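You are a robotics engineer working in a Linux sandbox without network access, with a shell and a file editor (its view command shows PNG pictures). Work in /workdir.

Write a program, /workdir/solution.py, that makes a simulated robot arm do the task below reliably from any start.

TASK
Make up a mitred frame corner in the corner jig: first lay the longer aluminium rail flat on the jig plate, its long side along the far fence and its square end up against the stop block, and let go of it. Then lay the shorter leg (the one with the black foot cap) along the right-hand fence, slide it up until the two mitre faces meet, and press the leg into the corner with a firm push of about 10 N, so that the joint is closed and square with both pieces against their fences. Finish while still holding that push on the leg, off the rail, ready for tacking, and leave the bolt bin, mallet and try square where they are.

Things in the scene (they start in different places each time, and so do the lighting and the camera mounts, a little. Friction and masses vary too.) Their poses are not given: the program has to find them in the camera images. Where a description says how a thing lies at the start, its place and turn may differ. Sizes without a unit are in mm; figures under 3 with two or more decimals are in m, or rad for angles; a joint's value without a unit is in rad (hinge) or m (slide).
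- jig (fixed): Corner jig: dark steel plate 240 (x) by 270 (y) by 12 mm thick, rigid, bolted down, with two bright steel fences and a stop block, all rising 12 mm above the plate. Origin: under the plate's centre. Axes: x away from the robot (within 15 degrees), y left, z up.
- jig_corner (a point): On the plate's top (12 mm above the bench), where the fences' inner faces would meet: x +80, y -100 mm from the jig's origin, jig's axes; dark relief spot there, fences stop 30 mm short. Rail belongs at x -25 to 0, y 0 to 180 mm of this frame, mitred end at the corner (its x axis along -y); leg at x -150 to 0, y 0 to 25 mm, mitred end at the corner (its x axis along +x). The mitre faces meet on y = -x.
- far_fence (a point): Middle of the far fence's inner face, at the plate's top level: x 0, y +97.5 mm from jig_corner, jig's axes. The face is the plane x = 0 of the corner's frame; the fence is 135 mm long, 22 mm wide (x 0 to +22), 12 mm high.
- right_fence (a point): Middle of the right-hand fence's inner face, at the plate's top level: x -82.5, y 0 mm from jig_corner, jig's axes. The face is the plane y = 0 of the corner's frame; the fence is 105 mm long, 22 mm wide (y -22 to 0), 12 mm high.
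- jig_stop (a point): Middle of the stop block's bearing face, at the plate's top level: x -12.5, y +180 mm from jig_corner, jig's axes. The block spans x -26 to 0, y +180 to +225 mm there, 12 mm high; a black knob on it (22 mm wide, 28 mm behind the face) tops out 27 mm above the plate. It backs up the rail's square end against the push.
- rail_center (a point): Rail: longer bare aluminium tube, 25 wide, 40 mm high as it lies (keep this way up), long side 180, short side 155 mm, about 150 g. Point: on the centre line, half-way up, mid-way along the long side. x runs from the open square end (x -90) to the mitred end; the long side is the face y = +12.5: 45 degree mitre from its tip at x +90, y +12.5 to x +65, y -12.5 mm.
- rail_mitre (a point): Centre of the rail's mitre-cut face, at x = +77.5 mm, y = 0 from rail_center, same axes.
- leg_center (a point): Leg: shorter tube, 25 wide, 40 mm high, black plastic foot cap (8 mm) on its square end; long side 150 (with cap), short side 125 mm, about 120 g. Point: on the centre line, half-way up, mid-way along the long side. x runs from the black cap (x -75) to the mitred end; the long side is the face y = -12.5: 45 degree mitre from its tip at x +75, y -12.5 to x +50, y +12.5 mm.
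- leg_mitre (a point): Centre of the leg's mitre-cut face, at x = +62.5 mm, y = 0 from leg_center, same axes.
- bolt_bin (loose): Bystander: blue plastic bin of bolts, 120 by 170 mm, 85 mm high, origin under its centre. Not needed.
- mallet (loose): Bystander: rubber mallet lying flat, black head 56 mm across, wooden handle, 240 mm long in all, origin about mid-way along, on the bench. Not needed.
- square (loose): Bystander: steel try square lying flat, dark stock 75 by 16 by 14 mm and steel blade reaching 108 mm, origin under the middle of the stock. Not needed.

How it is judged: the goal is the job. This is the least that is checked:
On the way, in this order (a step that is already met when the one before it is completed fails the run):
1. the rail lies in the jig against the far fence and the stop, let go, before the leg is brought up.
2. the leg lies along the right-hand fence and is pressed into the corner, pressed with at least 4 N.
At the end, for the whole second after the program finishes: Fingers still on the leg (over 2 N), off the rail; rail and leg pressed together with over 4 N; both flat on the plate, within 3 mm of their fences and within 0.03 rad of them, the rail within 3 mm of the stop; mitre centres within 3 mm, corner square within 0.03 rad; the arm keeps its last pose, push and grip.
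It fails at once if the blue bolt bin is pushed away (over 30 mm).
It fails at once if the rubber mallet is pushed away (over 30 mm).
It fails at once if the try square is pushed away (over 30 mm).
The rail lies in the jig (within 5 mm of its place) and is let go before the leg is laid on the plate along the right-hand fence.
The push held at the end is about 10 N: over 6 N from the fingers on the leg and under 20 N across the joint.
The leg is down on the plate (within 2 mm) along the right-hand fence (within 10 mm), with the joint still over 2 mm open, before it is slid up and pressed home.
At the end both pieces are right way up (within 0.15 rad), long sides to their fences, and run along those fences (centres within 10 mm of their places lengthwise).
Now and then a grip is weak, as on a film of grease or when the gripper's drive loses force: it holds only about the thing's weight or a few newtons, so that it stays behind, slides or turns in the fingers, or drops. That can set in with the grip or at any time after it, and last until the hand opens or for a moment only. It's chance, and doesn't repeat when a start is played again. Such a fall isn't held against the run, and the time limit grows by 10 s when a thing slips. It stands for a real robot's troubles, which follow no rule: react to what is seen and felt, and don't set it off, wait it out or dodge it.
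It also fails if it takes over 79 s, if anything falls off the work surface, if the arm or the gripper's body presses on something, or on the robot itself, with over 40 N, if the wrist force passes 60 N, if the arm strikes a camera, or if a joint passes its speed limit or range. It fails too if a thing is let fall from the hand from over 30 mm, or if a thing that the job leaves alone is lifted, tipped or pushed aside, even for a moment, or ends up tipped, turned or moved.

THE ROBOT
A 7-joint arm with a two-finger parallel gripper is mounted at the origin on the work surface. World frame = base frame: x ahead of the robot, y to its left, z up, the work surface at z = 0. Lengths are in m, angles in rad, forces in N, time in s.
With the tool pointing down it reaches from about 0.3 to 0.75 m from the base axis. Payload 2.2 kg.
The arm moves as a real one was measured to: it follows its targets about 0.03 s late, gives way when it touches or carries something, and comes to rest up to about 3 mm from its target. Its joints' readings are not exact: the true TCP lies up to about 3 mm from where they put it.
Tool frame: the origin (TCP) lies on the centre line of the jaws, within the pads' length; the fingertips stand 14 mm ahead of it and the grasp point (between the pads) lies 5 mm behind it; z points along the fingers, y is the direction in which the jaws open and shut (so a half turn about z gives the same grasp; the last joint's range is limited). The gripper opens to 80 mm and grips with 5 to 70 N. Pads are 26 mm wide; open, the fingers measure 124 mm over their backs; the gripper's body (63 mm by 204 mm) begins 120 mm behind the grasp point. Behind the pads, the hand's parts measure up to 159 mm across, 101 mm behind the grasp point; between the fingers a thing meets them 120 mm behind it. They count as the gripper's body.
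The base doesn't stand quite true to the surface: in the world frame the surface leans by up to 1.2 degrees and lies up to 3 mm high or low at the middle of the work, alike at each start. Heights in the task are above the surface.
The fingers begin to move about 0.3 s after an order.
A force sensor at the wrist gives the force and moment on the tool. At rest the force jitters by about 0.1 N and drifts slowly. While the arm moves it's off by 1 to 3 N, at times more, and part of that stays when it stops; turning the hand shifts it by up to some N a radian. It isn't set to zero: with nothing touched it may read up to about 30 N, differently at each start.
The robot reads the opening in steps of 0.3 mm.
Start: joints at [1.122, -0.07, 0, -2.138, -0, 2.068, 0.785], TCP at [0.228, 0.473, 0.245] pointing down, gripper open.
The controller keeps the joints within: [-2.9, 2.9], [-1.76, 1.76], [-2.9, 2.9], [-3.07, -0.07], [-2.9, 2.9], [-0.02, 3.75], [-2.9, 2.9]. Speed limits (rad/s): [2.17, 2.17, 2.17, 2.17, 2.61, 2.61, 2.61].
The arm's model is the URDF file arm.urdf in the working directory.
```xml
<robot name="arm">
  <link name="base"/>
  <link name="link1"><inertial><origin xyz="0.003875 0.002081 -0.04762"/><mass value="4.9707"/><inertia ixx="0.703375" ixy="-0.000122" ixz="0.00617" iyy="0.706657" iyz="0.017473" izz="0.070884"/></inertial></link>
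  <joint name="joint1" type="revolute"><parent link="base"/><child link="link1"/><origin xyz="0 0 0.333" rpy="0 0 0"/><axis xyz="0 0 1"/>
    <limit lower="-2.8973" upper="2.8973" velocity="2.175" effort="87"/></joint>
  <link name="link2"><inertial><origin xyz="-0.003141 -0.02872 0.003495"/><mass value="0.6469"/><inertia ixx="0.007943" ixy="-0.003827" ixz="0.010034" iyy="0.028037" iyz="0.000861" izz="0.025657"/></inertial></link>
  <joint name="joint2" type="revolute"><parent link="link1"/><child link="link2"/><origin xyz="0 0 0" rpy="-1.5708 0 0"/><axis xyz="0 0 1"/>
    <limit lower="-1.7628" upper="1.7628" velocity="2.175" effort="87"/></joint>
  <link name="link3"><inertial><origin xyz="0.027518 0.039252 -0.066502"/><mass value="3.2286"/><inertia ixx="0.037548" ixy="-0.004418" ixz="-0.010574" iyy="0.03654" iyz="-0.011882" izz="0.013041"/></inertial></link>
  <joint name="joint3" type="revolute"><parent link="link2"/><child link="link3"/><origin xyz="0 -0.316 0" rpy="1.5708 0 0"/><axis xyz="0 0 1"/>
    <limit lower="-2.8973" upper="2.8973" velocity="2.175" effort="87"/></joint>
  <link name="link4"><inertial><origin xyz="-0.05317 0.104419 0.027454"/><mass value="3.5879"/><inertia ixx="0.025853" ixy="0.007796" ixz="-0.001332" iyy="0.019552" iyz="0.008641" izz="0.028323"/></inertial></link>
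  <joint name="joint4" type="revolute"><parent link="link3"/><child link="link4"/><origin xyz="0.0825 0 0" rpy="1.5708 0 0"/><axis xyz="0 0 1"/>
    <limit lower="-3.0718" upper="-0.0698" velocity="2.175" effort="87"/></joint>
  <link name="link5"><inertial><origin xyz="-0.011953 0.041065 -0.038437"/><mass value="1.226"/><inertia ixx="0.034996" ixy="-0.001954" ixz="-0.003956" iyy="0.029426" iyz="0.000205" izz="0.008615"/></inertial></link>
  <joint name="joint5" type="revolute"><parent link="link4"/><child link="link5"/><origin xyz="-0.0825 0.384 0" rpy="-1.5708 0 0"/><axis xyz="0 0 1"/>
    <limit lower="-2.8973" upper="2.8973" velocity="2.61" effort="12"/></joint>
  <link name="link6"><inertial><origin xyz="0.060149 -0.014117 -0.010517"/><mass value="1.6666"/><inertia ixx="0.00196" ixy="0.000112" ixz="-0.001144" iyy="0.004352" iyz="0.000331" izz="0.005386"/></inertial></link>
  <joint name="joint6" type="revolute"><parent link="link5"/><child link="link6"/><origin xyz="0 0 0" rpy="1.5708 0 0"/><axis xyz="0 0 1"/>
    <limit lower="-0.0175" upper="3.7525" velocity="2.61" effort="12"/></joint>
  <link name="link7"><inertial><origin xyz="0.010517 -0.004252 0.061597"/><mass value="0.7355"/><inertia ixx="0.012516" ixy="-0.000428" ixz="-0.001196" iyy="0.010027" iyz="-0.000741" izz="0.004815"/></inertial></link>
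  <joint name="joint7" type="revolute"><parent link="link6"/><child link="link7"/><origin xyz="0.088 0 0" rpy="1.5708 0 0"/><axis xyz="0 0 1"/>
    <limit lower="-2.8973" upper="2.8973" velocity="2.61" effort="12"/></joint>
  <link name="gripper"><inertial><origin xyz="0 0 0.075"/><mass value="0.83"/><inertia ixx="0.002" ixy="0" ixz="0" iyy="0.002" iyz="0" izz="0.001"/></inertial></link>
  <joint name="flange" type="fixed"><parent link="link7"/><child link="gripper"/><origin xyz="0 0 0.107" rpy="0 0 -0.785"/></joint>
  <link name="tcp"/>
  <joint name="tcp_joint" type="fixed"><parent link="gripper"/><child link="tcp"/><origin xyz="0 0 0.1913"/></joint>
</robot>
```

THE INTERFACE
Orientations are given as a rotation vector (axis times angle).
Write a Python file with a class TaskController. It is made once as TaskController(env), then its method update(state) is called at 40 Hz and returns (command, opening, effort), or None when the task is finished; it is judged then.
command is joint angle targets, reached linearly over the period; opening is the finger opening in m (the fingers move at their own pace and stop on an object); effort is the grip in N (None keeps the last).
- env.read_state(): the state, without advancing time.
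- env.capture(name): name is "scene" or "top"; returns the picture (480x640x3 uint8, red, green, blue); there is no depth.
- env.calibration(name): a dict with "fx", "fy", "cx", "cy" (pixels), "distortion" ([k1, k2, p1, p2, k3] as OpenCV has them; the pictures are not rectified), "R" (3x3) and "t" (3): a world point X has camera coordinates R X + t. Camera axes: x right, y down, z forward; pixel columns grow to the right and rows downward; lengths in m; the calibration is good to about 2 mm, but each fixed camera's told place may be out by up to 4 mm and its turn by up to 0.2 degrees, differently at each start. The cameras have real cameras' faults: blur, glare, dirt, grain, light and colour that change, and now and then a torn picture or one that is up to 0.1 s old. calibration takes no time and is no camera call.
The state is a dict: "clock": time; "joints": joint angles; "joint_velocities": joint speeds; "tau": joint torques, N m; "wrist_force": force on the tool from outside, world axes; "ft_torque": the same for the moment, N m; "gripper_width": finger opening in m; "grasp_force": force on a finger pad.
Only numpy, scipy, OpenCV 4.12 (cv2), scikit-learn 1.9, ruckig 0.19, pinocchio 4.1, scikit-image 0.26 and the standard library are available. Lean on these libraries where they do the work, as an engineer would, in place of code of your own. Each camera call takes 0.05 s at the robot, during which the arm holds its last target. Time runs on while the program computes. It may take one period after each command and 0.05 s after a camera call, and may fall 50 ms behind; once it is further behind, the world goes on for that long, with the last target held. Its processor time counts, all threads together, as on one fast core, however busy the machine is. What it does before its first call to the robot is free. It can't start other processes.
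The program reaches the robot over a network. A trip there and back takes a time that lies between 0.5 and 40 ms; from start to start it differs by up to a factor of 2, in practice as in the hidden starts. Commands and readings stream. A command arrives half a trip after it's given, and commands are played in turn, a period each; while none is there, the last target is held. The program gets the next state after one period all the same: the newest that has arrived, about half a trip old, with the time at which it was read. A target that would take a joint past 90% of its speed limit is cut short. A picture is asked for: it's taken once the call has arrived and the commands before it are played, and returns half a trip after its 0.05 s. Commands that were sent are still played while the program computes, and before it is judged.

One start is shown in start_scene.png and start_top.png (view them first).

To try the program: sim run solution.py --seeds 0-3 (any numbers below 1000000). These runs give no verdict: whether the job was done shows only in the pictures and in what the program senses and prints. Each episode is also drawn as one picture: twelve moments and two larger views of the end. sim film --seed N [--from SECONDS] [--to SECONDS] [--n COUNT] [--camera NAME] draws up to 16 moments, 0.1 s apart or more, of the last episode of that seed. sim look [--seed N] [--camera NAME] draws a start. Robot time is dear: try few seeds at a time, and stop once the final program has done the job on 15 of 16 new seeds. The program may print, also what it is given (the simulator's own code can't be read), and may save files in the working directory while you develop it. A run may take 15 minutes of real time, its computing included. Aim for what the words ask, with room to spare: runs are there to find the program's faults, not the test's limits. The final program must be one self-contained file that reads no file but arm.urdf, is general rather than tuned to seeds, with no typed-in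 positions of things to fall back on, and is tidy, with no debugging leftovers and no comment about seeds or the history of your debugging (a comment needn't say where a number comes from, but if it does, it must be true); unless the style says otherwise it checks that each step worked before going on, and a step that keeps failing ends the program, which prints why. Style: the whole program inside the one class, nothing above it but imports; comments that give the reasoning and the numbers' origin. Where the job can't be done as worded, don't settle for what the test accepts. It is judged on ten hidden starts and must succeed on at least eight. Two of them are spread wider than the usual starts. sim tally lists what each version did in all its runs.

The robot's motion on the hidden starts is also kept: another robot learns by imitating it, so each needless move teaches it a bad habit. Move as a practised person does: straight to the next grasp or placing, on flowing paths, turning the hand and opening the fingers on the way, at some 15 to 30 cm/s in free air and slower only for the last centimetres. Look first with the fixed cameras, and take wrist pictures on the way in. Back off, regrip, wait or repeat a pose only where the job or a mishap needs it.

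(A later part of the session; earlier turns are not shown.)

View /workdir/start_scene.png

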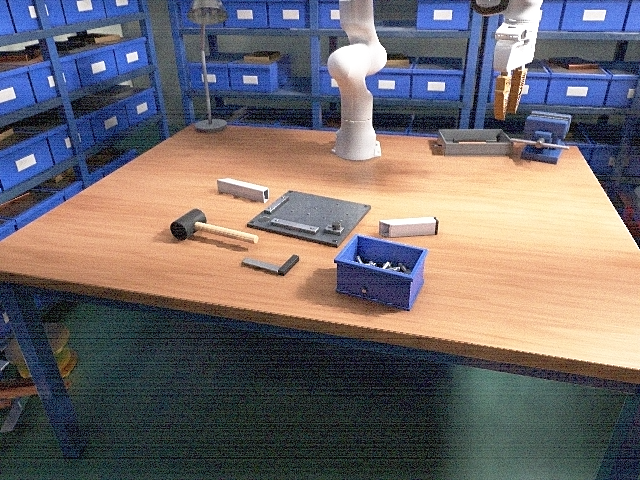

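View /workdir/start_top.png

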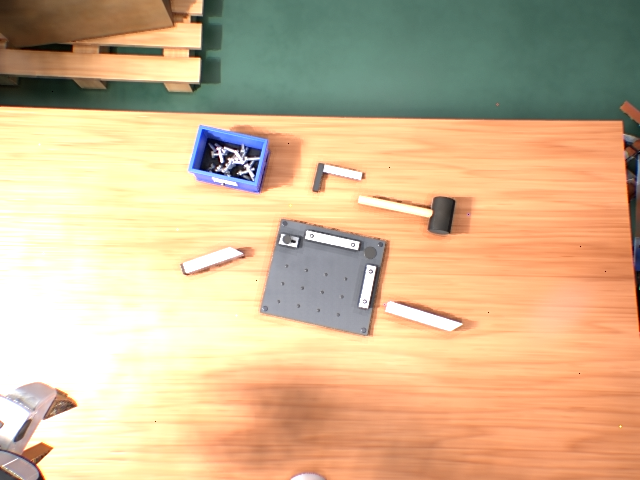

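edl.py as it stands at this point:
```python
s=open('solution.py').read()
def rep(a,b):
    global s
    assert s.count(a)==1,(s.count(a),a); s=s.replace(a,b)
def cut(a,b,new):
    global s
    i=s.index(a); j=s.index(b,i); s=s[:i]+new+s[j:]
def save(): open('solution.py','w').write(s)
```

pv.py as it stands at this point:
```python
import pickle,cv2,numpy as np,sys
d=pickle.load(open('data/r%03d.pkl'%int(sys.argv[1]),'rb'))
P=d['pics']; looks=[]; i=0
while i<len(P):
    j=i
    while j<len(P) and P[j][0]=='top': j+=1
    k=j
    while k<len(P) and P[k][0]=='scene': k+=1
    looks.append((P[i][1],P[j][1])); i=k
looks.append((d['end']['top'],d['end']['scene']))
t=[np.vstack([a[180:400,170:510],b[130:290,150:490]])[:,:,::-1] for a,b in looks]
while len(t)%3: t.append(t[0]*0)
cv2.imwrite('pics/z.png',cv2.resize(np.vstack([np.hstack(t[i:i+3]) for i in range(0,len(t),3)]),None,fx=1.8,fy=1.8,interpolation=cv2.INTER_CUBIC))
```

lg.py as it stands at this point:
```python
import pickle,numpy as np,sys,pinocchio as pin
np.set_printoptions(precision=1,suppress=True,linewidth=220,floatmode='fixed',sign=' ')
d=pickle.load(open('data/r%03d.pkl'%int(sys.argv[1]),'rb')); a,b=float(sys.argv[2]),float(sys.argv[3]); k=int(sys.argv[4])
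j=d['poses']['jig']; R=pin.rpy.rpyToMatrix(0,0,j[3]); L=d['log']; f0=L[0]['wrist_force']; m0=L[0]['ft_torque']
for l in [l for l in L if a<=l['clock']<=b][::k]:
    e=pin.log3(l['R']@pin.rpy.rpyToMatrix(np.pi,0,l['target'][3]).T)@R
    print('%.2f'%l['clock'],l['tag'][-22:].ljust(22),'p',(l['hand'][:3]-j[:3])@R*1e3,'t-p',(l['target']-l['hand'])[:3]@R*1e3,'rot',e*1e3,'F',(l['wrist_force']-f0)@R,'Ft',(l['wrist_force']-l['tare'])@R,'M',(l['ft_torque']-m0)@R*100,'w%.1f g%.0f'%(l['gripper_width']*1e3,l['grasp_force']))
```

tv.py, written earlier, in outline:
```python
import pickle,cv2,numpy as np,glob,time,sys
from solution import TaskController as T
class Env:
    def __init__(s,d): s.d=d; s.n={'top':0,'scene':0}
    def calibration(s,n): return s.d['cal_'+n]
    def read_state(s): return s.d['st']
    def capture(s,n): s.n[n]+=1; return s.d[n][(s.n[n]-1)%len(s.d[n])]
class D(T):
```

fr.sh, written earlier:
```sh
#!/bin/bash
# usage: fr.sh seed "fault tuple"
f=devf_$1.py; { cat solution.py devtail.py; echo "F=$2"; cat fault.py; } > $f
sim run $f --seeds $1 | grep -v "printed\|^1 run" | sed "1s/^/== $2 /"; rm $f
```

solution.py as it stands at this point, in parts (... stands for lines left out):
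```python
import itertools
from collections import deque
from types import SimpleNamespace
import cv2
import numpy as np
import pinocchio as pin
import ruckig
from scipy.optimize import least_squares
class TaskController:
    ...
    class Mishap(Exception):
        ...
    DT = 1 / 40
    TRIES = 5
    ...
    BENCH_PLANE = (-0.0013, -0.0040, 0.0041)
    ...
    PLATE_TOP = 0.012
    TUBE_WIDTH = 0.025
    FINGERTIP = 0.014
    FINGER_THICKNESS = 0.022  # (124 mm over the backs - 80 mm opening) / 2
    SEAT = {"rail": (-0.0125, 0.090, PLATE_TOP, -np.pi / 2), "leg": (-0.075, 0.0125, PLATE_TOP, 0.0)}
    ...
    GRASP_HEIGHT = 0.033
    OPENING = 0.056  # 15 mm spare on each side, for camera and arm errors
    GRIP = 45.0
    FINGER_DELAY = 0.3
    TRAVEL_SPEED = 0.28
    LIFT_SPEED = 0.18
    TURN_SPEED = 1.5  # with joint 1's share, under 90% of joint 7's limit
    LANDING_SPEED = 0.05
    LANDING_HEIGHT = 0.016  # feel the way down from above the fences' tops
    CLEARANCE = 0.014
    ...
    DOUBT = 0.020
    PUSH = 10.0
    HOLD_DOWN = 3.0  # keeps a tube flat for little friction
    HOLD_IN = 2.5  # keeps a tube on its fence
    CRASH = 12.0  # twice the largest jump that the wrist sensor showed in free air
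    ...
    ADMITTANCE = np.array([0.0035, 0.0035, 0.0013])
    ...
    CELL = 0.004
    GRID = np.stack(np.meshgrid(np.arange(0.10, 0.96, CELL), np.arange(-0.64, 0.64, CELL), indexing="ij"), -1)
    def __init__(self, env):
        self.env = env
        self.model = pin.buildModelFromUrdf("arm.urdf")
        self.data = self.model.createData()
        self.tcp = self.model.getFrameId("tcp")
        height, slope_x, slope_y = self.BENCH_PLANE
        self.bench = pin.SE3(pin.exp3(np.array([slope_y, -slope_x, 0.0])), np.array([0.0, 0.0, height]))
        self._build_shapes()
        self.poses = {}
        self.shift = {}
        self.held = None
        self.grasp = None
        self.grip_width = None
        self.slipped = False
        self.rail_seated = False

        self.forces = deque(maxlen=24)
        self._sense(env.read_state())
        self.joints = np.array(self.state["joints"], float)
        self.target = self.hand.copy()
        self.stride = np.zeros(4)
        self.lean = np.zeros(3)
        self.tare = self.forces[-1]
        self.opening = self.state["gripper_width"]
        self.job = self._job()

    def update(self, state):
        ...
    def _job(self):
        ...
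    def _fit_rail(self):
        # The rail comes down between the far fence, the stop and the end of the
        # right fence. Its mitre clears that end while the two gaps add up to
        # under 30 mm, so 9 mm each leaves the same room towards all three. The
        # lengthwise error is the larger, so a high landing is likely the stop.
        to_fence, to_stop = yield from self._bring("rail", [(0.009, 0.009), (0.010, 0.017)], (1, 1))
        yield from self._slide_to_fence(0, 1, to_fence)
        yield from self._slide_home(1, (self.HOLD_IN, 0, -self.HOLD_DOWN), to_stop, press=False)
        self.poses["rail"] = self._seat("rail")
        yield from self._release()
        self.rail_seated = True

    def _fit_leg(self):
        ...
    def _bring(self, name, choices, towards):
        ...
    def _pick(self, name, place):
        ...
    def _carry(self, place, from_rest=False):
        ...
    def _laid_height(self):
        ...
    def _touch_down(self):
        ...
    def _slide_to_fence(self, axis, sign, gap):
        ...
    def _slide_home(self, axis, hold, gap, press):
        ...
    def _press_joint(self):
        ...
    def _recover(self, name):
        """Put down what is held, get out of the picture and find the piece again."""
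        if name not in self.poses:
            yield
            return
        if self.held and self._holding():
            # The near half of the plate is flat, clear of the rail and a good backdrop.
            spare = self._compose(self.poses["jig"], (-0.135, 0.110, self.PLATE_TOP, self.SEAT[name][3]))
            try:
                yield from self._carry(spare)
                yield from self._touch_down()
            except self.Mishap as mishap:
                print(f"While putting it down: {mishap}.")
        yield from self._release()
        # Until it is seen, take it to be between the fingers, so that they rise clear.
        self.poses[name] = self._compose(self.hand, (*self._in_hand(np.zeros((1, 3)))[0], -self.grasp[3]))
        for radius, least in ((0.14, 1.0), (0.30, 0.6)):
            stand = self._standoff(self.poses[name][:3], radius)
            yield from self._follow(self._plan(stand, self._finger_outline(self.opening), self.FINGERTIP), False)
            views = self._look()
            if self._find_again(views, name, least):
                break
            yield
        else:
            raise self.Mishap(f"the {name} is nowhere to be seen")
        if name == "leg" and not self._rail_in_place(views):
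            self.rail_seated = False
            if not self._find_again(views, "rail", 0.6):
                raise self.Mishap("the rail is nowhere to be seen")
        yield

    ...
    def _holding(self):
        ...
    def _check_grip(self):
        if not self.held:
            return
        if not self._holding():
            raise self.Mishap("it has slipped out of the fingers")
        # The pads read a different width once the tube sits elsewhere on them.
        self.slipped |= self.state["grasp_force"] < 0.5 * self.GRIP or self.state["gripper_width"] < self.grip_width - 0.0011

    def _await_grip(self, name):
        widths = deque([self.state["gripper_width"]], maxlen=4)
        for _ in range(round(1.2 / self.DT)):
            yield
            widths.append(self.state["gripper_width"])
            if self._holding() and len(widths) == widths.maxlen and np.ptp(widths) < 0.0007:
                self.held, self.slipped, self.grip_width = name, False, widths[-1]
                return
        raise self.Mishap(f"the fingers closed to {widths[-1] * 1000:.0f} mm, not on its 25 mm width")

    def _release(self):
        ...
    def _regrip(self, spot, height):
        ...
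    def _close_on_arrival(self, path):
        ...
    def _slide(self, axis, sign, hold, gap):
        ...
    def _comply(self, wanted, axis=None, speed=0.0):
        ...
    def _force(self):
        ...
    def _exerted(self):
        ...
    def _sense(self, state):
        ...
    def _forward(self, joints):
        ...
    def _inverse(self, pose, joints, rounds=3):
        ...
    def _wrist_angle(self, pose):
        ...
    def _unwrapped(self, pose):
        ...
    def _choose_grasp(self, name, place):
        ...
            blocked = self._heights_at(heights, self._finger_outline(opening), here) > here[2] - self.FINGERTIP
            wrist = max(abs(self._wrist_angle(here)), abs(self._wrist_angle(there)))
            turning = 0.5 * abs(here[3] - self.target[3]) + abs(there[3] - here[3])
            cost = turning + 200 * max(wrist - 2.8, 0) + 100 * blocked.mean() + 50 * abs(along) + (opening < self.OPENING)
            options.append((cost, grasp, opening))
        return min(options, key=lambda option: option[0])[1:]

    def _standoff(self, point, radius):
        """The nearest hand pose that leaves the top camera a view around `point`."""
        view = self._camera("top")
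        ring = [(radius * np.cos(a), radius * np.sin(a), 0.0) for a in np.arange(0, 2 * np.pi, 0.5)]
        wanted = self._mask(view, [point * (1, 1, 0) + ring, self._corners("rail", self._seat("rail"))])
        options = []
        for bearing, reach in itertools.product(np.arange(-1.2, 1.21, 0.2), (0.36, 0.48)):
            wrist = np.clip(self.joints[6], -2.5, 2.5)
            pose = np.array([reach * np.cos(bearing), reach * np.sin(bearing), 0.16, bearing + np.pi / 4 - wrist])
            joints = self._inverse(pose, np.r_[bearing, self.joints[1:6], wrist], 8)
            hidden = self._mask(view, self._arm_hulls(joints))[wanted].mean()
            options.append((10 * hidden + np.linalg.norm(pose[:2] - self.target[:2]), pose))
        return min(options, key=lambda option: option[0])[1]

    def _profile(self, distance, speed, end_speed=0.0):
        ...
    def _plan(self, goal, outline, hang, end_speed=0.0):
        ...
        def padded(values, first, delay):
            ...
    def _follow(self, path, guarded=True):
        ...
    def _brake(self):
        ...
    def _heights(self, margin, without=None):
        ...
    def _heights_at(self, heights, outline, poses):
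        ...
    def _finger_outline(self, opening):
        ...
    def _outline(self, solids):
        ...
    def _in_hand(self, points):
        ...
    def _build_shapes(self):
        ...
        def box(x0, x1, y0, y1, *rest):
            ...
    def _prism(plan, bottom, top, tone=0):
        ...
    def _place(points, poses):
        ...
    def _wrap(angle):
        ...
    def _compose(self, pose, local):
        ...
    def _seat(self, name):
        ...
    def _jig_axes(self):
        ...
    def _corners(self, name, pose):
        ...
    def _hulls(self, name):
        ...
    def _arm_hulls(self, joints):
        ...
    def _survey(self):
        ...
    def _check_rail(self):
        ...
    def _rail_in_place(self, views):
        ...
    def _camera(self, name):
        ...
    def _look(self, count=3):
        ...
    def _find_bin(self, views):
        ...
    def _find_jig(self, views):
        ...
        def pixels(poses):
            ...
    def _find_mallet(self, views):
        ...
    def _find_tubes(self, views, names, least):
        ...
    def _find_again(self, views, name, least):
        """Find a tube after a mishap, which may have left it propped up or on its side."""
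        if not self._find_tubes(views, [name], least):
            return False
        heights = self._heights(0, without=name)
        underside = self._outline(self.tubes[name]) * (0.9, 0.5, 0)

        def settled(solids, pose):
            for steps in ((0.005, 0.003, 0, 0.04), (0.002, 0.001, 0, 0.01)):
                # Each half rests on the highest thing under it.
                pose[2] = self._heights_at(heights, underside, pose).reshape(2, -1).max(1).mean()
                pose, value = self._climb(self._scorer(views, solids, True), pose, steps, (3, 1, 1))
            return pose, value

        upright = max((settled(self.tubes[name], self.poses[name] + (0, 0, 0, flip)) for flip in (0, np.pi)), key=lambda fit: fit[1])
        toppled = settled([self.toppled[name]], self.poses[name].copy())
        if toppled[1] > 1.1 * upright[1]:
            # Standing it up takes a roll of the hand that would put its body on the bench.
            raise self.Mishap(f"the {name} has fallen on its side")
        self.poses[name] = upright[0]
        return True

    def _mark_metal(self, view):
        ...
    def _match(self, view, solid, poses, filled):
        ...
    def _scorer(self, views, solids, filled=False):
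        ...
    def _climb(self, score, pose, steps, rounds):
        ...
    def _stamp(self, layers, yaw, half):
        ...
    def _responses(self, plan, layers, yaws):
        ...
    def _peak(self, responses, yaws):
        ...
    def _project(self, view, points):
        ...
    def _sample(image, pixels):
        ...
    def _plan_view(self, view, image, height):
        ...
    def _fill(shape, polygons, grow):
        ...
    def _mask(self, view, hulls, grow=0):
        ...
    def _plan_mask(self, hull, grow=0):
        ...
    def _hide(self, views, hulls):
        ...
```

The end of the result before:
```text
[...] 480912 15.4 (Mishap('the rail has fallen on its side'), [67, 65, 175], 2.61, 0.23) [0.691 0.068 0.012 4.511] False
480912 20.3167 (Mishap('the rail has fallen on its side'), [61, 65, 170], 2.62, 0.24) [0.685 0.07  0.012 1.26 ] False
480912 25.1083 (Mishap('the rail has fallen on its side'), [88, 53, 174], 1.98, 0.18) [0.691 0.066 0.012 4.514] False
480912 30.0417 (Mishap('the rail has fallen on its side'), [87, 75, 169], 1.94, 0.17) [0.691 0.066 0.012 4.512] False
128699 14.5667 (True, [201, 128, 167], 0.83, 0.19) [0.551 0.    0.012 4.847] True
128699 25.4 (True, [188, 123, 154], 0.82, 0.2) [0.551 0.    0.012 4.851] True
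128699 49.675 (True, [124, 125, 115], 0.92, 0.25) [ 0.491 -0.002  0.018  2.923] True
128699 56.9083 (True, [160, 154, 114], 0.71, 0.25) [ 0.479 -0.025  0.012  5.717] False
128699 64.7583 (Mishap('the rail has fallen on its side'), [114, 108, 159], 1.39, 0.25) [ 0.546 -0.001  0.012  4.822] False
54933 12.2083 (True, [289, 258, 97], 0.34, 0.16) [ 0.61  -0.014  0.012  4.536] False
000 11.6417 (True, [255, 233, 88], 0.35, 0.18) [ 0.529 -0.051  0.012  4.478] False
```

```bash
cd /workdir; python3 - <<'E'
from edl import *
rep("        if toppled[1] > 1.1 * upright[1]:\n","        # A bright top and side together can pass for one wide top, so ask for a clear lead.\n        if toppled[1] > 1.5 * upright[1]:\n")
save()
E
./fr.sh 17 "('drop','leg',.25)"; ./fr.sh 18 "('flip',)"; ./fr.sh 19 "('slack','leg','slide_home',.0255)"; ./fr.sh 20 "('drop','rail',.45)"
```

```text
== ('drop','leg',.25) seed 17: ran (28.28 s, 0.47 s of it while the program computed)
  peaks (forces smoothed over 0.04 s; joint_speed as a share of its limit): {'wrist_N': 12.18, 'joint_speed': 0.74}
    {'jig': [0.56, -0.105, 0.0, -0.066], 'rail': [0.411, 0.445, 0.0, 0.722], 'leg': [0.496, -0.41, 0.0, 0.855]}
      6.6 down early -0.3
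      7.3 slide 0 1 err 1.4
      7.8 slide 1 1 err -4.9
      rail check True [-0.9  0.   0. ] 0.0
      INJECT 12.8167
    At 13.8 s, leg: it has slipped out of the fingers.
      refind leg True [ 0.476 -0.194  0.     0.25 ]
      rail check True [-0.8  0.   0. ] 0.0
      rail check True [-0.9  0.   0. ] 0.0
    At 19.3 s, leg: the grip is in doubt; gripping afresh.
      23.1 down early -0.2
      23.9 slide 1 -1 err 2.8
      26.1 slide 0 1 err 17.0
    Done: the corner is closed and held with 9.7 N.
    saved 746467
seed 17 drawn, picture: /workdir/pics/film_59_17.png
== ('flip',) seed 18: ran (35.83 s, 0.71 s of it while the program computed)
  peaks (forces smoothed over 0.04 s; joint_speed as a share of its limit): {'wrist_N': 11.96, 'joint_speed': 0.66}
    {'jig': [0.679, -0.126, 0.0, -0.211], 'rail': [0.493, 0.426, 0.0, 5.851], 'leg': [0.526, -0.441, 0.0, 3.346]}
      7.0 down early 8.0
    At 7.0 s, rail: it touched down 8 mm too high.
      8.5 down early 7.8
    At 8.5 s, rail: it touched down 8 mm too high.
    At 8.5 s, rail: it will not go down on the plate.
      10.6 down early -0.3
      refind rail True [0.572 0.012 0.012 1.365]
    At 16.1 s, rail: the grip is in doubt; gripping afresh.
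      20.6 down early 8.3
    At 20.6 s, rail: it touched down 8 mm too high.
      22.6 down early 0.1
      23.2 slide 0 1 err -1.2
      23.6 slide 1 1 err -10.5
      rail check True [-1.2  0.6  0. ] 0.008
      31.6 down early -0.5
      32.5 slide 1 -1 err 4.9
      33.6 slide 0 1 err -6.6
    Done: the corner is closed and held with 9.8 N.
    saved 784783
seed 18 drawn, picture: /workdir/pics/film_60_18.png
== ('slack','leg','slide_home',.0255) seed 19: ran (22.32 s, 0.36 s of it while the program computed)
  peaks (forces smoothed over 0.04 s; joint_speed as a share of its limit): {'wrist_N': 14.3, 'joint_speed': 0.73}
    {'jig': [0.604, -0.06, 0.0, -0.223], 'rail': [0.365, 0.266, 0.0, 2.015], 'leg': [0.465, -0.259, 0.0, 6.02]}
      7.1 down early -0.1
      7.7 slide 0 1 err -2.9
      8.2 slide 1 1 err -3.7
      rail check True [0.3 0.7 0. ] -0.004
      15.0 down early -0.2
      15.8 slide 1 -1 err 3.8
      INJECT 15.8333
      18.0 slide 0 1 err None
    At 18.0 s, leg: the grip is in doubt; gripping afresh.
      20.1 slide 0 1 err -39.2
    Done: the corner is closed and held with 9.7 N.
    saved 812649
seed 19 drawn, picture: /workdir/pics/film_61_19.png
== ('drop','rail',.45) seed 20: ran (26.64 s, 0.46 s of it while the program computed)
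  peaks (forces smoothed over 0.04 s; joint_speed as a share of its limit): {'wrist_N': 11.78, 'joint_speed': 0.67}
    {'jig': [0.511, -0.123, 0.0, 0.012], 'rail': [0.437, 0.248, 0.0, 1.108], 'leg': [0.536, -0.285, 0.0, 1.622]}
      INJECT 3.7583
    At 4.8 s, rail: it has slipped out of the fingers.
      refind rail True [0.441 0.245 0.    1.086]
      13.8 down early -0.2
      14.4 slide 0 1 err -1.2
      15.1 slide 1 1 err 2.4
      rail check True [-0.   1.1  0. ] 0.0
      22.9 down early -0.2
      23.5 slide 1 -1 err -2.2
      24.5 slide 0 1 err -6.0
    Done: the corner is closed and held with 9.4 N.
    saved 844307
seed 20 drawn, picture: /workdir/pics/film_62_20.png
```

```bash
cd /workdir; python3 pv.py 746467; python3 lg.py 746467 18.5 21 3 | cut -c1-200;  python3 lg.py 746467 25 28 6
```

View /workdir/pics/z.png

```text
18.50 lose_on_arrival/follow p [-84.8 -96.1  37.8] t-p [ 1.0  0.0 -2.6] rot [ 0.1  3.3 -2.0] F [-0.2  0.2  0.5] Ft [-0.5  0.7  2.2] M [ 13.0 -13.5  16.1] w56.1 g0
18.57 lose_on_arrival/follow p [-84.6 -96.2  33.6] t-p [ 0.8  0.1 -0.2] rot [-0.0  2.7 -2.0] F [ 0.2  0.2 -0.4] Ft [-0.1  0.7  1.3] M [ 14.2 -13.4  16.1] w56.1 g0
18.65 lose_on_arrival/follow p [-84.4 -96.2  32.0] t-p [ 0.7  0.1  1.0] rot [-0.2  2.1 -2.0] F [ 0.2 -0.1 -0.3] Ft [-0.1  0.4  1.4] M [ 13.6 -13.9  16.4] w56.1 g0
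18.88 /bring/pick/await_grip p [-84.3 -96.3  32.1] t-p [ 0.5  0.2  0.9] rot [-0.3  1.7 -2.0] F [ 0.1  0.2  0.2] Ft [-0.2  0.7  1.9] M [ 13.2 -15.5  15.2] w45.0 g0
18.95 /bring/pick/await_grip p [-84.3 -96.3  32.1] t-p [ 0.5  0.2  0.9] rot [-0.3  1.7 -2.0] F [ 0.1  0.1  0.1] Ft [-0.1  0.6  1.8] M [ 12.7 -15.1  15.5] w38.0 g0
19.02 /bring/pick/await_grip p [-84.2 -96.3  32.1] t-p [ 0.5  0.3  0.9] rot [-0.4  1.5 -2.0] F [ 0.4 -0.2  0.1] Ft [ 0.1  0.3  1.8] M [ -2.4 -22.5  17.5] w30.2 g0
19.10 /bring/pick/await_grip p [-84.2 -96.3  32.1] t-p [ 0.4  0.3  0.9] rot [-0.5  1.5 -1.8] F [ 0.3 -0.0 -0.3] Ft [-0.0  0.5  1.4] M [  5.8 -13.6  22.3] w23.2 g42
19.18 leg/bring/carry/follow p [-84.2 -96.3  32.1] t-p [ 0.4  0.2  0.9] rot [-0.5  1.5 -1.8] F [ 0.0  0.1  0.1] Ft [-0.3  0.5  1.8] M [ 11.2 -12.9  15.1] w23.2 g44
19.25 leg/bring/carry/follow p [-84.2 -96.3  32.1] t-p [ 0.4  0.2  1.3] rot [-0.5  1.5 -1.8] F [-0.0  0.1  0.2] Ft [-0.3  0.6  1.9] M [ 12.2 -12.1  15.4] w23.2 g44
19.32 g/carry/regrip/release p [-84.1 -96.3  32.2] t-p [ 0.4  0.2  2.0] rot [-0.5  1.4 -1.7] F [ 0.1  0.1 -0.2] Ft [-0.2  0.6  1.4] M [ 13.9 -15.1  16.6] w23.9 g16
19.40 g/carry/regrip/release p [-84.0 -96.4  32.3] t-p [ 0.2  0.2  1.3] rot [-0.6  1.0 -1.7] F [-0.0  0.3 -0.7] Ft [-0.3  0.7  1.0] M [ 15.1 -13.0  15.1] w23.9 g15
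19.48 g/carry/regrip/release p [-84.0 -96.4  32.4] t-p [ 0.1  0.1  0.7] rot [-0.6  1.0 -1.7] F [ 0.0  0.0 -0.8] Ft [-0.3  0.5  0.9] M [ 14.5 -14.9  15.6] w23.9 g15
19.55 g/carry/regrip/release p [-84.1 -96.4  32.3] t-p [ 0.0  0.1  0.2] rot [-0.6  1.1 -1.7] F [ 0.2 -0.1 -0.9] Ft [-0.1  0.3  0.8] M [ 13.2 -18.5  16.2] w23.9 g15
19.62 g/carry/regrip/release p [-84.4 -96.3  32.2] t-p [ 0.2 -0.0 -0.0] rot [-0.4  1.5 -1.7] F [ 0.4  0.2  0.2] Ft [ 0.2  0.7  1.9] M [ 15.0 -19.2  15.5] w23.9 g15
19.70 g/carry/regrip/release p [-84.4 -96.3  32.1] t-p [ 0.3 -0.0  0.0] rot [-0.4  1.6 -1.8] F [ 0.1  0.1  0.2] Ft [-0.2  0.6  1.9] M [ 14.6 -12.9  16.2] w25.9 g0
19.77 g/carry/regrip/release p [-84.4 -96.4  32.1] t-p [ 0.3  0.0  0.0] rot [-0.5  1.6 -1.9] F [ 0.2  0.2 -0.0] Ft [-0.1  0.7  1.7] M [ 15.4 -14.5  14.8] w32.3 g0
19.85 lose_on_arrival/follow p [-84.4 -96.4  32.1] t-p [ 0.4  0.1  0.1] rot [-0.5  1.6 -1.9] F [ 0.4  0.1  0.1] Ft [ 0.1  0.6  1.8] M [ 14.1 -14.6  15.2] w39.6 g0
19.93 lose_on_arrival/follow p [-84.4 -96.4  32.1] t-p [ 0.6  0.2  0.6] rot [-0.5  1.6 -1.9] F [-0.1  0.2  0.1] Ft [-0.3  0.6  1.8] M [ 15.2 -15.3  15.2] w47.0 g0
20.00 lose_on_arrival/follow p [-84.4 -96.4  32.1] t-p [ 0.7  0.2  0.9] rot [-0.5  1.6 -1.9] F [-0.1  0.1 -0.0] Ft [-0.4  0.6  1.7] M [ 14.4 -14.0  16.1] w53.4 g0
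20.07 arry/regrip/await_grip p [-84.4 -96.4  32.1] t-p [ 0.7  0.2  0.9] rot [-0.5  1.6 -1.9] F [ 0.1  0.2 -0.0] Ft [ 0.0  0.1 -0.1] M [ 14.3 -15.2  15.6] w55.4 g0
20.15 arry/regrip/await_grip p [-84.4 -96.4  32.1] t-p [ 0.7  0.2  0.9] rot [-0.5  1.6 -1.9] F [-0.0  0.1  0.0] Ft [-0.1  0.0 -0.1] M [ 14.2 -16.5  14.9] w55.1 g0
20.23 arry/regrip/await_grip p [-84.4 -96.4  32.1] t-p [ 0.7  0.2  0.9] rot [-0.5  1.6 -1.9] F [ 0.0  0.1 -0.0] Ft [-0.1  0.0 -0.1] M [ 14.6 -15.3  15.7] w49.7 g0
20.30 arry/regrip/await_grip p [-84.4 -96.4  32.1] t-p [ 0.7  0.2  0.9] rot [-0.5  1.6 -1.9] F [ 0.0  0.1  0.1] Ft [-0.1  0.1 -0.0] M [ 13.7 -14.1  15.5] w42.7 g0
20.38 arry/regrip/await_grip p [-84.4 -96.4  32.2] t-p [ 0.7  0.2  0.8] rot [-0.5  1.6 -1.9] F [ 0.0  0.0  0.2] Ft [-0.1 -0.0  0.1] M [ 14.4 -15.3  15.1] w35.3 g0
20.45 arry/regrip/await_grip p [-84.4 -96.4  32.1] t-p [ 0.7  0.2  0.9] rot [-0.5  1.6 -1.9] F [ 0.1  0.1  0.0] Ft [-0.0  0.0 -0.1] M [ 13.5 -15.2  15.4] w27.9 g0
20.52 arry/regrip/await_grip p [-84.4 -96.4  32.2] t-p [ 0.7  0.2  0.8] rot [-0.5  1.5 -1.9] F [-0.2 -0.2 -0.1] Ft [-0.3 -0.2 -0.2] M [  8.5 -13.9  16.3] w22.2 g45
20.60 leg/bring/carry/follow p [-84.4 -96.4  32.2] t-p [ 0.7  0.2  0.9] rot [-0.5  1.5 -1.9] F [-0.1 -0.1 -0.1] Ft [-0.2 -0.2 -0.2] M [  6.9 -14.1  16.2] w22.2 g45
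20.68 leg/bring/carry/follow p [-84.4 -96.4  32.2] t-p [ 0.7  0.2  1.6] rot [-0.5  1.5 -1.9] F [-0.0 -0.2 -0.1] Ft [-0.2 -0.2 -0.2] M [  8.3 -13.3  16.2] w22.2 g45
20.75 leg/bring/carry/follow p [-84.3 -96.4  32.2] t-p [ 0.6  0.2  4.0] rot [-0.5  1.4 -1.8] F [ 0.1  0.1 -1.0] Ft [ 0.0  0.0 -1.1] M [ 15.7 -12.6  15.6] w22.2 g45
20.82 leg/bring/carry/follow p [-83.9 -96.6  33.1] t-p [ 0.0  0.8  8.3] rot [-1.1 -0.1 -0.8] F [-0.1 -0.2 -1.4] Ft [-0.2 -0.2 -1.5] M [ 15.0 -16.5  15.5] w22.2 g45
20.90 leg/bring/carry/follow p [-83.3 -96.7  36.9] t-p [-1.0  2.6 12.4] rot [-1.7 -1.8  3.8] F [ 0.7 -1.2 -2.2] Ft [ 0.6 -1.2 -2.3] M [ 13.5 -17.1  15.2] w22.2 g45
20.98 leg/bring/carry/follow p [-83.2 -96.1  44.8] t-p [-2.4  5.9 14.0] rot [-1.8 -1.9 11.1] F [-0.6 -1.6 -2.3] Ft [-0.7 -1.6 -2.4] M [  6.5 -18.5  16.8] w22.2 g45
25.00 ome/slide/slide/comply p [-83.8   9.2  44.1] t-p [ 3.1 -1.8 -0.2] rot [ 0.0 -0.0 -1.0] F [-0.5  2.5  1.3] Ft [-0.7  2.5  2.3] M [ 96.8  12.5   3.8] w22.2 g45
25.15 ome/slide/slide/comply p [-80.5   9.2  44.1] t-p [ 3.0 -1.7 -0.2] rot [ 0.1  0.1 -1.1] F [-0.7  2.7  2.1] Ft [-1.0  2.7  3.2] M [ 91.8  13.0   3.6] w22.2 g45
25.30 ome/slide/slide/comply p [-77.2   9.1  44.1] t-p [ 3.0 -1.8 -0.2] rot [-0.0 -0.2 -1.1] F [-0.3  2.0  2.1] Ft [-0.5  2.0  3.2] M [ 90.0  12.4   3.2] w22.2 g45
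25.45 ome/slide/slide/comply p [-73.9   9.1  44.1] t-p [ 3.1 -1.9 -0.2] rot [ 0.0  0.2 -1.1] F [-0.8  2.8  2.0] Ft [-1.0  2.8  3.1] M [ 99.7  14.5   3.1] w22.2 g45
25.60 ome/slide/slide/comply p [-70.6   9.1  44.1] t-p [ 3.1 -1.8 -0.2] rot [ 0.1 -0.0 -1.1] F [-0.6  2.5  2.0] Ft [-0.8  2.5  3.1] M [ 95.1  12.1   3.2] w22.2 g45
25.75 ome/slide/slide/comply p [-67.3   9.1  44.1] t-p [ 3.1 -1.8 -0.1] rot [ 0.1 -0.0 -1.1] F [-1.2  2.5  1.8] Ft [-1.4  2.5  2.9] M [ 92.0  12.7   2.8] w22.2 g45
25.90 ome/slide/slide/comply p [-64.9   9.1  44.1] t-p [ 4.0 -1.8 -0.1] rot [ 0.3  2.4 -1.0] F [-2.7  2.0  1.5] Ft [-2.9  2.0  2.5] M [ 89.3  63.7   5.1] w22.2 g45
26.05 ome/slide/slide/comply p [-64.6   9.1  44.1] t-p [ 7.0 -1.9  0.2] rot [ 0.8  7.8 -1.0] F [-6.7  2.6  4.5] Ft [-7.0  2.6  5.6] M [  92.4  187.5    4.7] w22.2 g45
26.20 ome/press_joint/comply p [-64.5   9.1  44.2] t-p [ 7.6 -1.9  0.7] rot [ 0.9 10.0 -1.1] F [-8.9  2.6  4.5] Ft [-9.1  2.6  5.6] M [  92.2  247.9    4.1] w22.2 g45
26.35 ome/press_joint/comply p [-64.4   9.1  44.2] t-p [ 7.9 -1.9  1.2] rot [ 0.9  9.7 -1.2] F [-9.8  2.4  4.9] Ft [-10.1   2.4   6.0] M [  93.6  276.9    2.8] w22.2 g45
26.50 ome/press_joint/comply p [-64.4   9.1  44.2] t-p [ 7.6 -1.8  1.8] rot [ 0.7  7.9 -1.2] F [-10.4   2.9   4.4] Ft [-10.6   2.8   5.5] M [ 100.3  288.3    4.0] w22.2 g45
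26.65 ome/press_joint/comply p [-64.4   9.1  44.2] t-p [ 7.7 -1.7  2.2] rot [ 0.0  2.9 -1.1] F [-9.2  2.5  3.4] Ft [-9.4  2.5  4.5] M [  94.9  266.7    5.5] w22.2 g45
26.80 ome/press_joint/comply p [-64.4   9.1  44.3] t-p [ 7.9 -1.8  2.4] rot [-0.1  2.1 -1.1] F [-9.3  2.4  2.9] Ft [-9.6  2.4  3.9] M [  93.5  269.0    6.3] w22.2 g45
```

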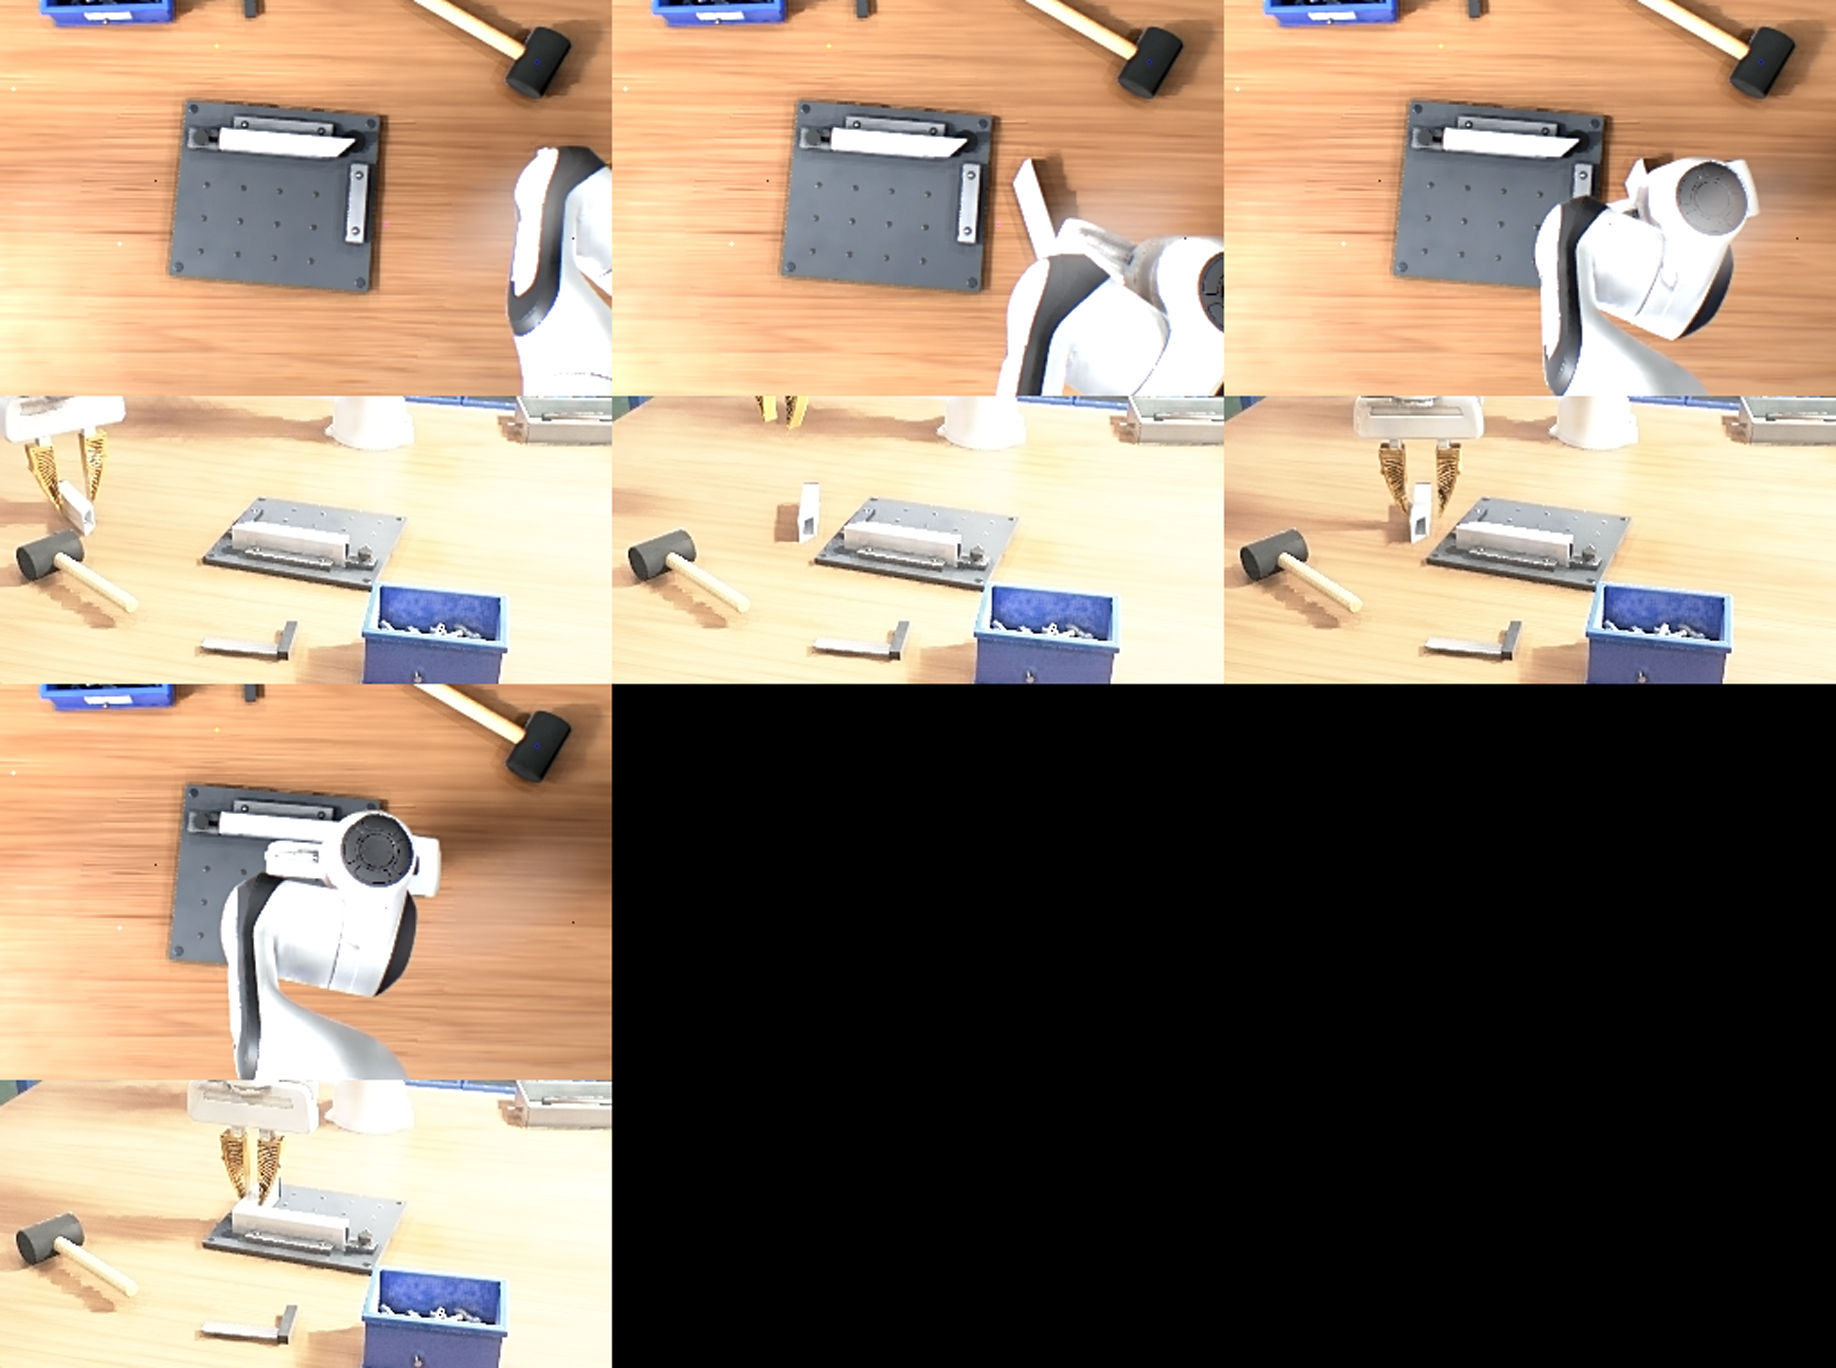

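```bash
cd /workdir; cat > ed.py <<'E'
from edl import *
cut("        # The rail comes down between","        yield from self._slide_to_fence(0",'''        # The rail comes down between the far fence, the stop and the end of the
        # right fence, which its mitre clears while the two gaps add up to under
        # 30 mm. The lengthwise error is the larger, so the stop gets more room,
        # and more again if the rail lands high.
        to_fence, to_stop = yield from self._bring("rail", [(0.0085, 0.0125), (0.009, 0.020)], (1, 1))
''')
cut("            try:\n                yield from self._carry(spare)","        if name == \"leg\" and not self._rail_in_place",'''            for step in (self._carry(spare), self._touch_down()):
                try:
                    yield from step
                except self.Mishap as mishap:
                    print(f"While putting it down: {mishap}.")
        spots = [self.hand[:3], self.slip_spot if self.held and self.slipped else self.hand[:3]]
        yield from self._release()
        # Until it is seen, take it to be between the fingers, so that they rise clear.
        self.poses[name] = self._compose(self.hand, (*self._in_hand(np.zeros((1, 3)))[0], -self.grasp[3]))
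        for radius, least in ((0.14, 1.0), (0.25, 0.6)):
            stand = self._standoff(spots, radius)
            yield from self._follow(self._plan(stand, self._finger_outline(self.opening), self.FINGERTIP), guarded=False)
            views = self._look()
            found = self._find_again(views, name, least)
            if found:
                spots = [self.poses[name][:3]]
                # With an end behind the arm, its lengthwise place is a guess.
                if not self._mask(views[0], self._arm_hulls(self.joints))[self._mask(views[0], self._hulls(name))].any():
                    break
            yield
        if not found:
            raise self.Mishap(f"the {name} is nowhere to be seen")
''')
rep('''    def _standoff(self, point, radius):
        """The nearest hand pose that leaves the top camera a view around `point`."""''','''    def _standoff(self, spots, radius):
        """The nearest hand pose that leaves the top camera a view of `spots` and the rail's seat."""''')
rep('''[point * (1, 1, 0) + ring, self._corners("rail", self._seat("rail"))])''','''[area, self._corners("rail", self._seat("rail"))])''')
rep('''        wanted = self._mask(view''','''        area = np.vstack([spot * (1, 1, 0) + ring for spot in spots])
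        wanted = self._mask(view''')
cut("        if not self.held:\n            return\n","    def _await_grip",'''        if not self.held:
            return
        if not self.slipped:
            # The pads read a smaller width once the tube has slid towards their tips.
            narrowed = self.state["gripper_width"] < self.grip_width - 0.0011
            self.slipped = narrowed or self.state["grasp_force"] < 0.6 * self.GRIP
            self.slip_spot = self.hand[:3]
        if not self._holding():
            raise self.Mishap("it has slipped out of the fingers")

''')
rep("        self.slipped = False\n        self.rail","        self.slipped = False\n        self.slip_spot = None\n        self.rail")
save()
E
python3 ed.py; cat > kin.py <<'E'
import pickle,numpy as np
from tv import *
d=pickle.load(open('data/g00.pkl','rb')); rng=np.random.default_rng(0); W=[]
def play(V,path,rec):
    for p in path:
        V.target=p.copy(); q=V._inverse(p,V.joints); rec['v']=max(rec['v'],(abs(q-V.joints)*40/V.model.velocityLimit).max()); V.joints=q
        t=V._forward(q); rec['e']=max(rec['e'],np.linalg.norm(t.translation-p[:3])); rec['y']=max(rec['y'],abs(V._wrap(np.arctan2(t.rotation[1,0],t.rotation[0,0])-p[3])))
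    sp=np.linalg.norm(np.diff(path[:,:3],axis=0),axis=1)*40; rec['s']=max(rec['s'],sp.max()); rec['a']=max(rec['a'],np.linalg.norm(np.diff(path[:,:3],2,axis=0),axis=1).max()*1600)
for k in range(300):
    V=T(Env(d)); sg=rng.choice([-1,1]); U=rng.uniform
    V.poses=dict(jig=np.array([U(.47,.76),U(-.26,.1),0,U(-.33,.33)]),bin=np.array([U(.72,.82),U(.15,.35),0,0]),mallet=np.array([.76,-.38,0,1.5]),
      rail=np.array([U(.28,.62),sg*U(.22,.5),0,U(0,6.3)]),leg=np.array([U(.28,.62),-sg*U(.22,.5),0,U(0,6.3)]))
    rec=dict(v=0,e=0,y=0,s=0,a=0,end=0)
    for n in('rail','leg'):
        place=V._seat(n)+(-.04*(n=='leg')-.008,0,0,0); V.grasp,V.opening=V._choose_grasp(n,place)
        g=V._unwrapped(V._compose(V.poses[n],V.grasp)); P=V._plan(g,V._finger_outline(V.opening),V.FINGERTIP); play(V,P,rec); rec['end']=max(rec['end'],abs(P[-1]-g).max()); V.held=n
        g=V._unwrapped(V._compose(place,V.grasp)); g[2]+=.016; P=V._plan(g,V._in_hand(V._outline(V.tubes[n])),V.grasp[2],.05); play(V,P,rec); rec['end']=max(rec['end'],abs(P[-1]-g).max())
        V.held=None; V.poses[n]=V._seat(n); V.target[2]-=.016; V.joints=V._inverse(V.target,V.joints)
    W.append(list(rec.values()))
W=np.array(W); print(list(rec)); print(np.percentile(W,[50,95,99,100],axis=0))
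E
python3 kin.py; awk 'length>120' solution.py | wc -l; wc -l solution.py
```

```text
['v', 'e', 'y', 's', 'a', 'end']
[[0.606 0.    0.    0.308 0.858 0.   ]
 [0.784 0.    0.    0.368 1.043 0.   ]
 [0.809 0.    0.    0.378 1.182 0.   ]
 [0.845 0.    0.    0.381 1.383 0.   ]]
14
919 solution.py
```

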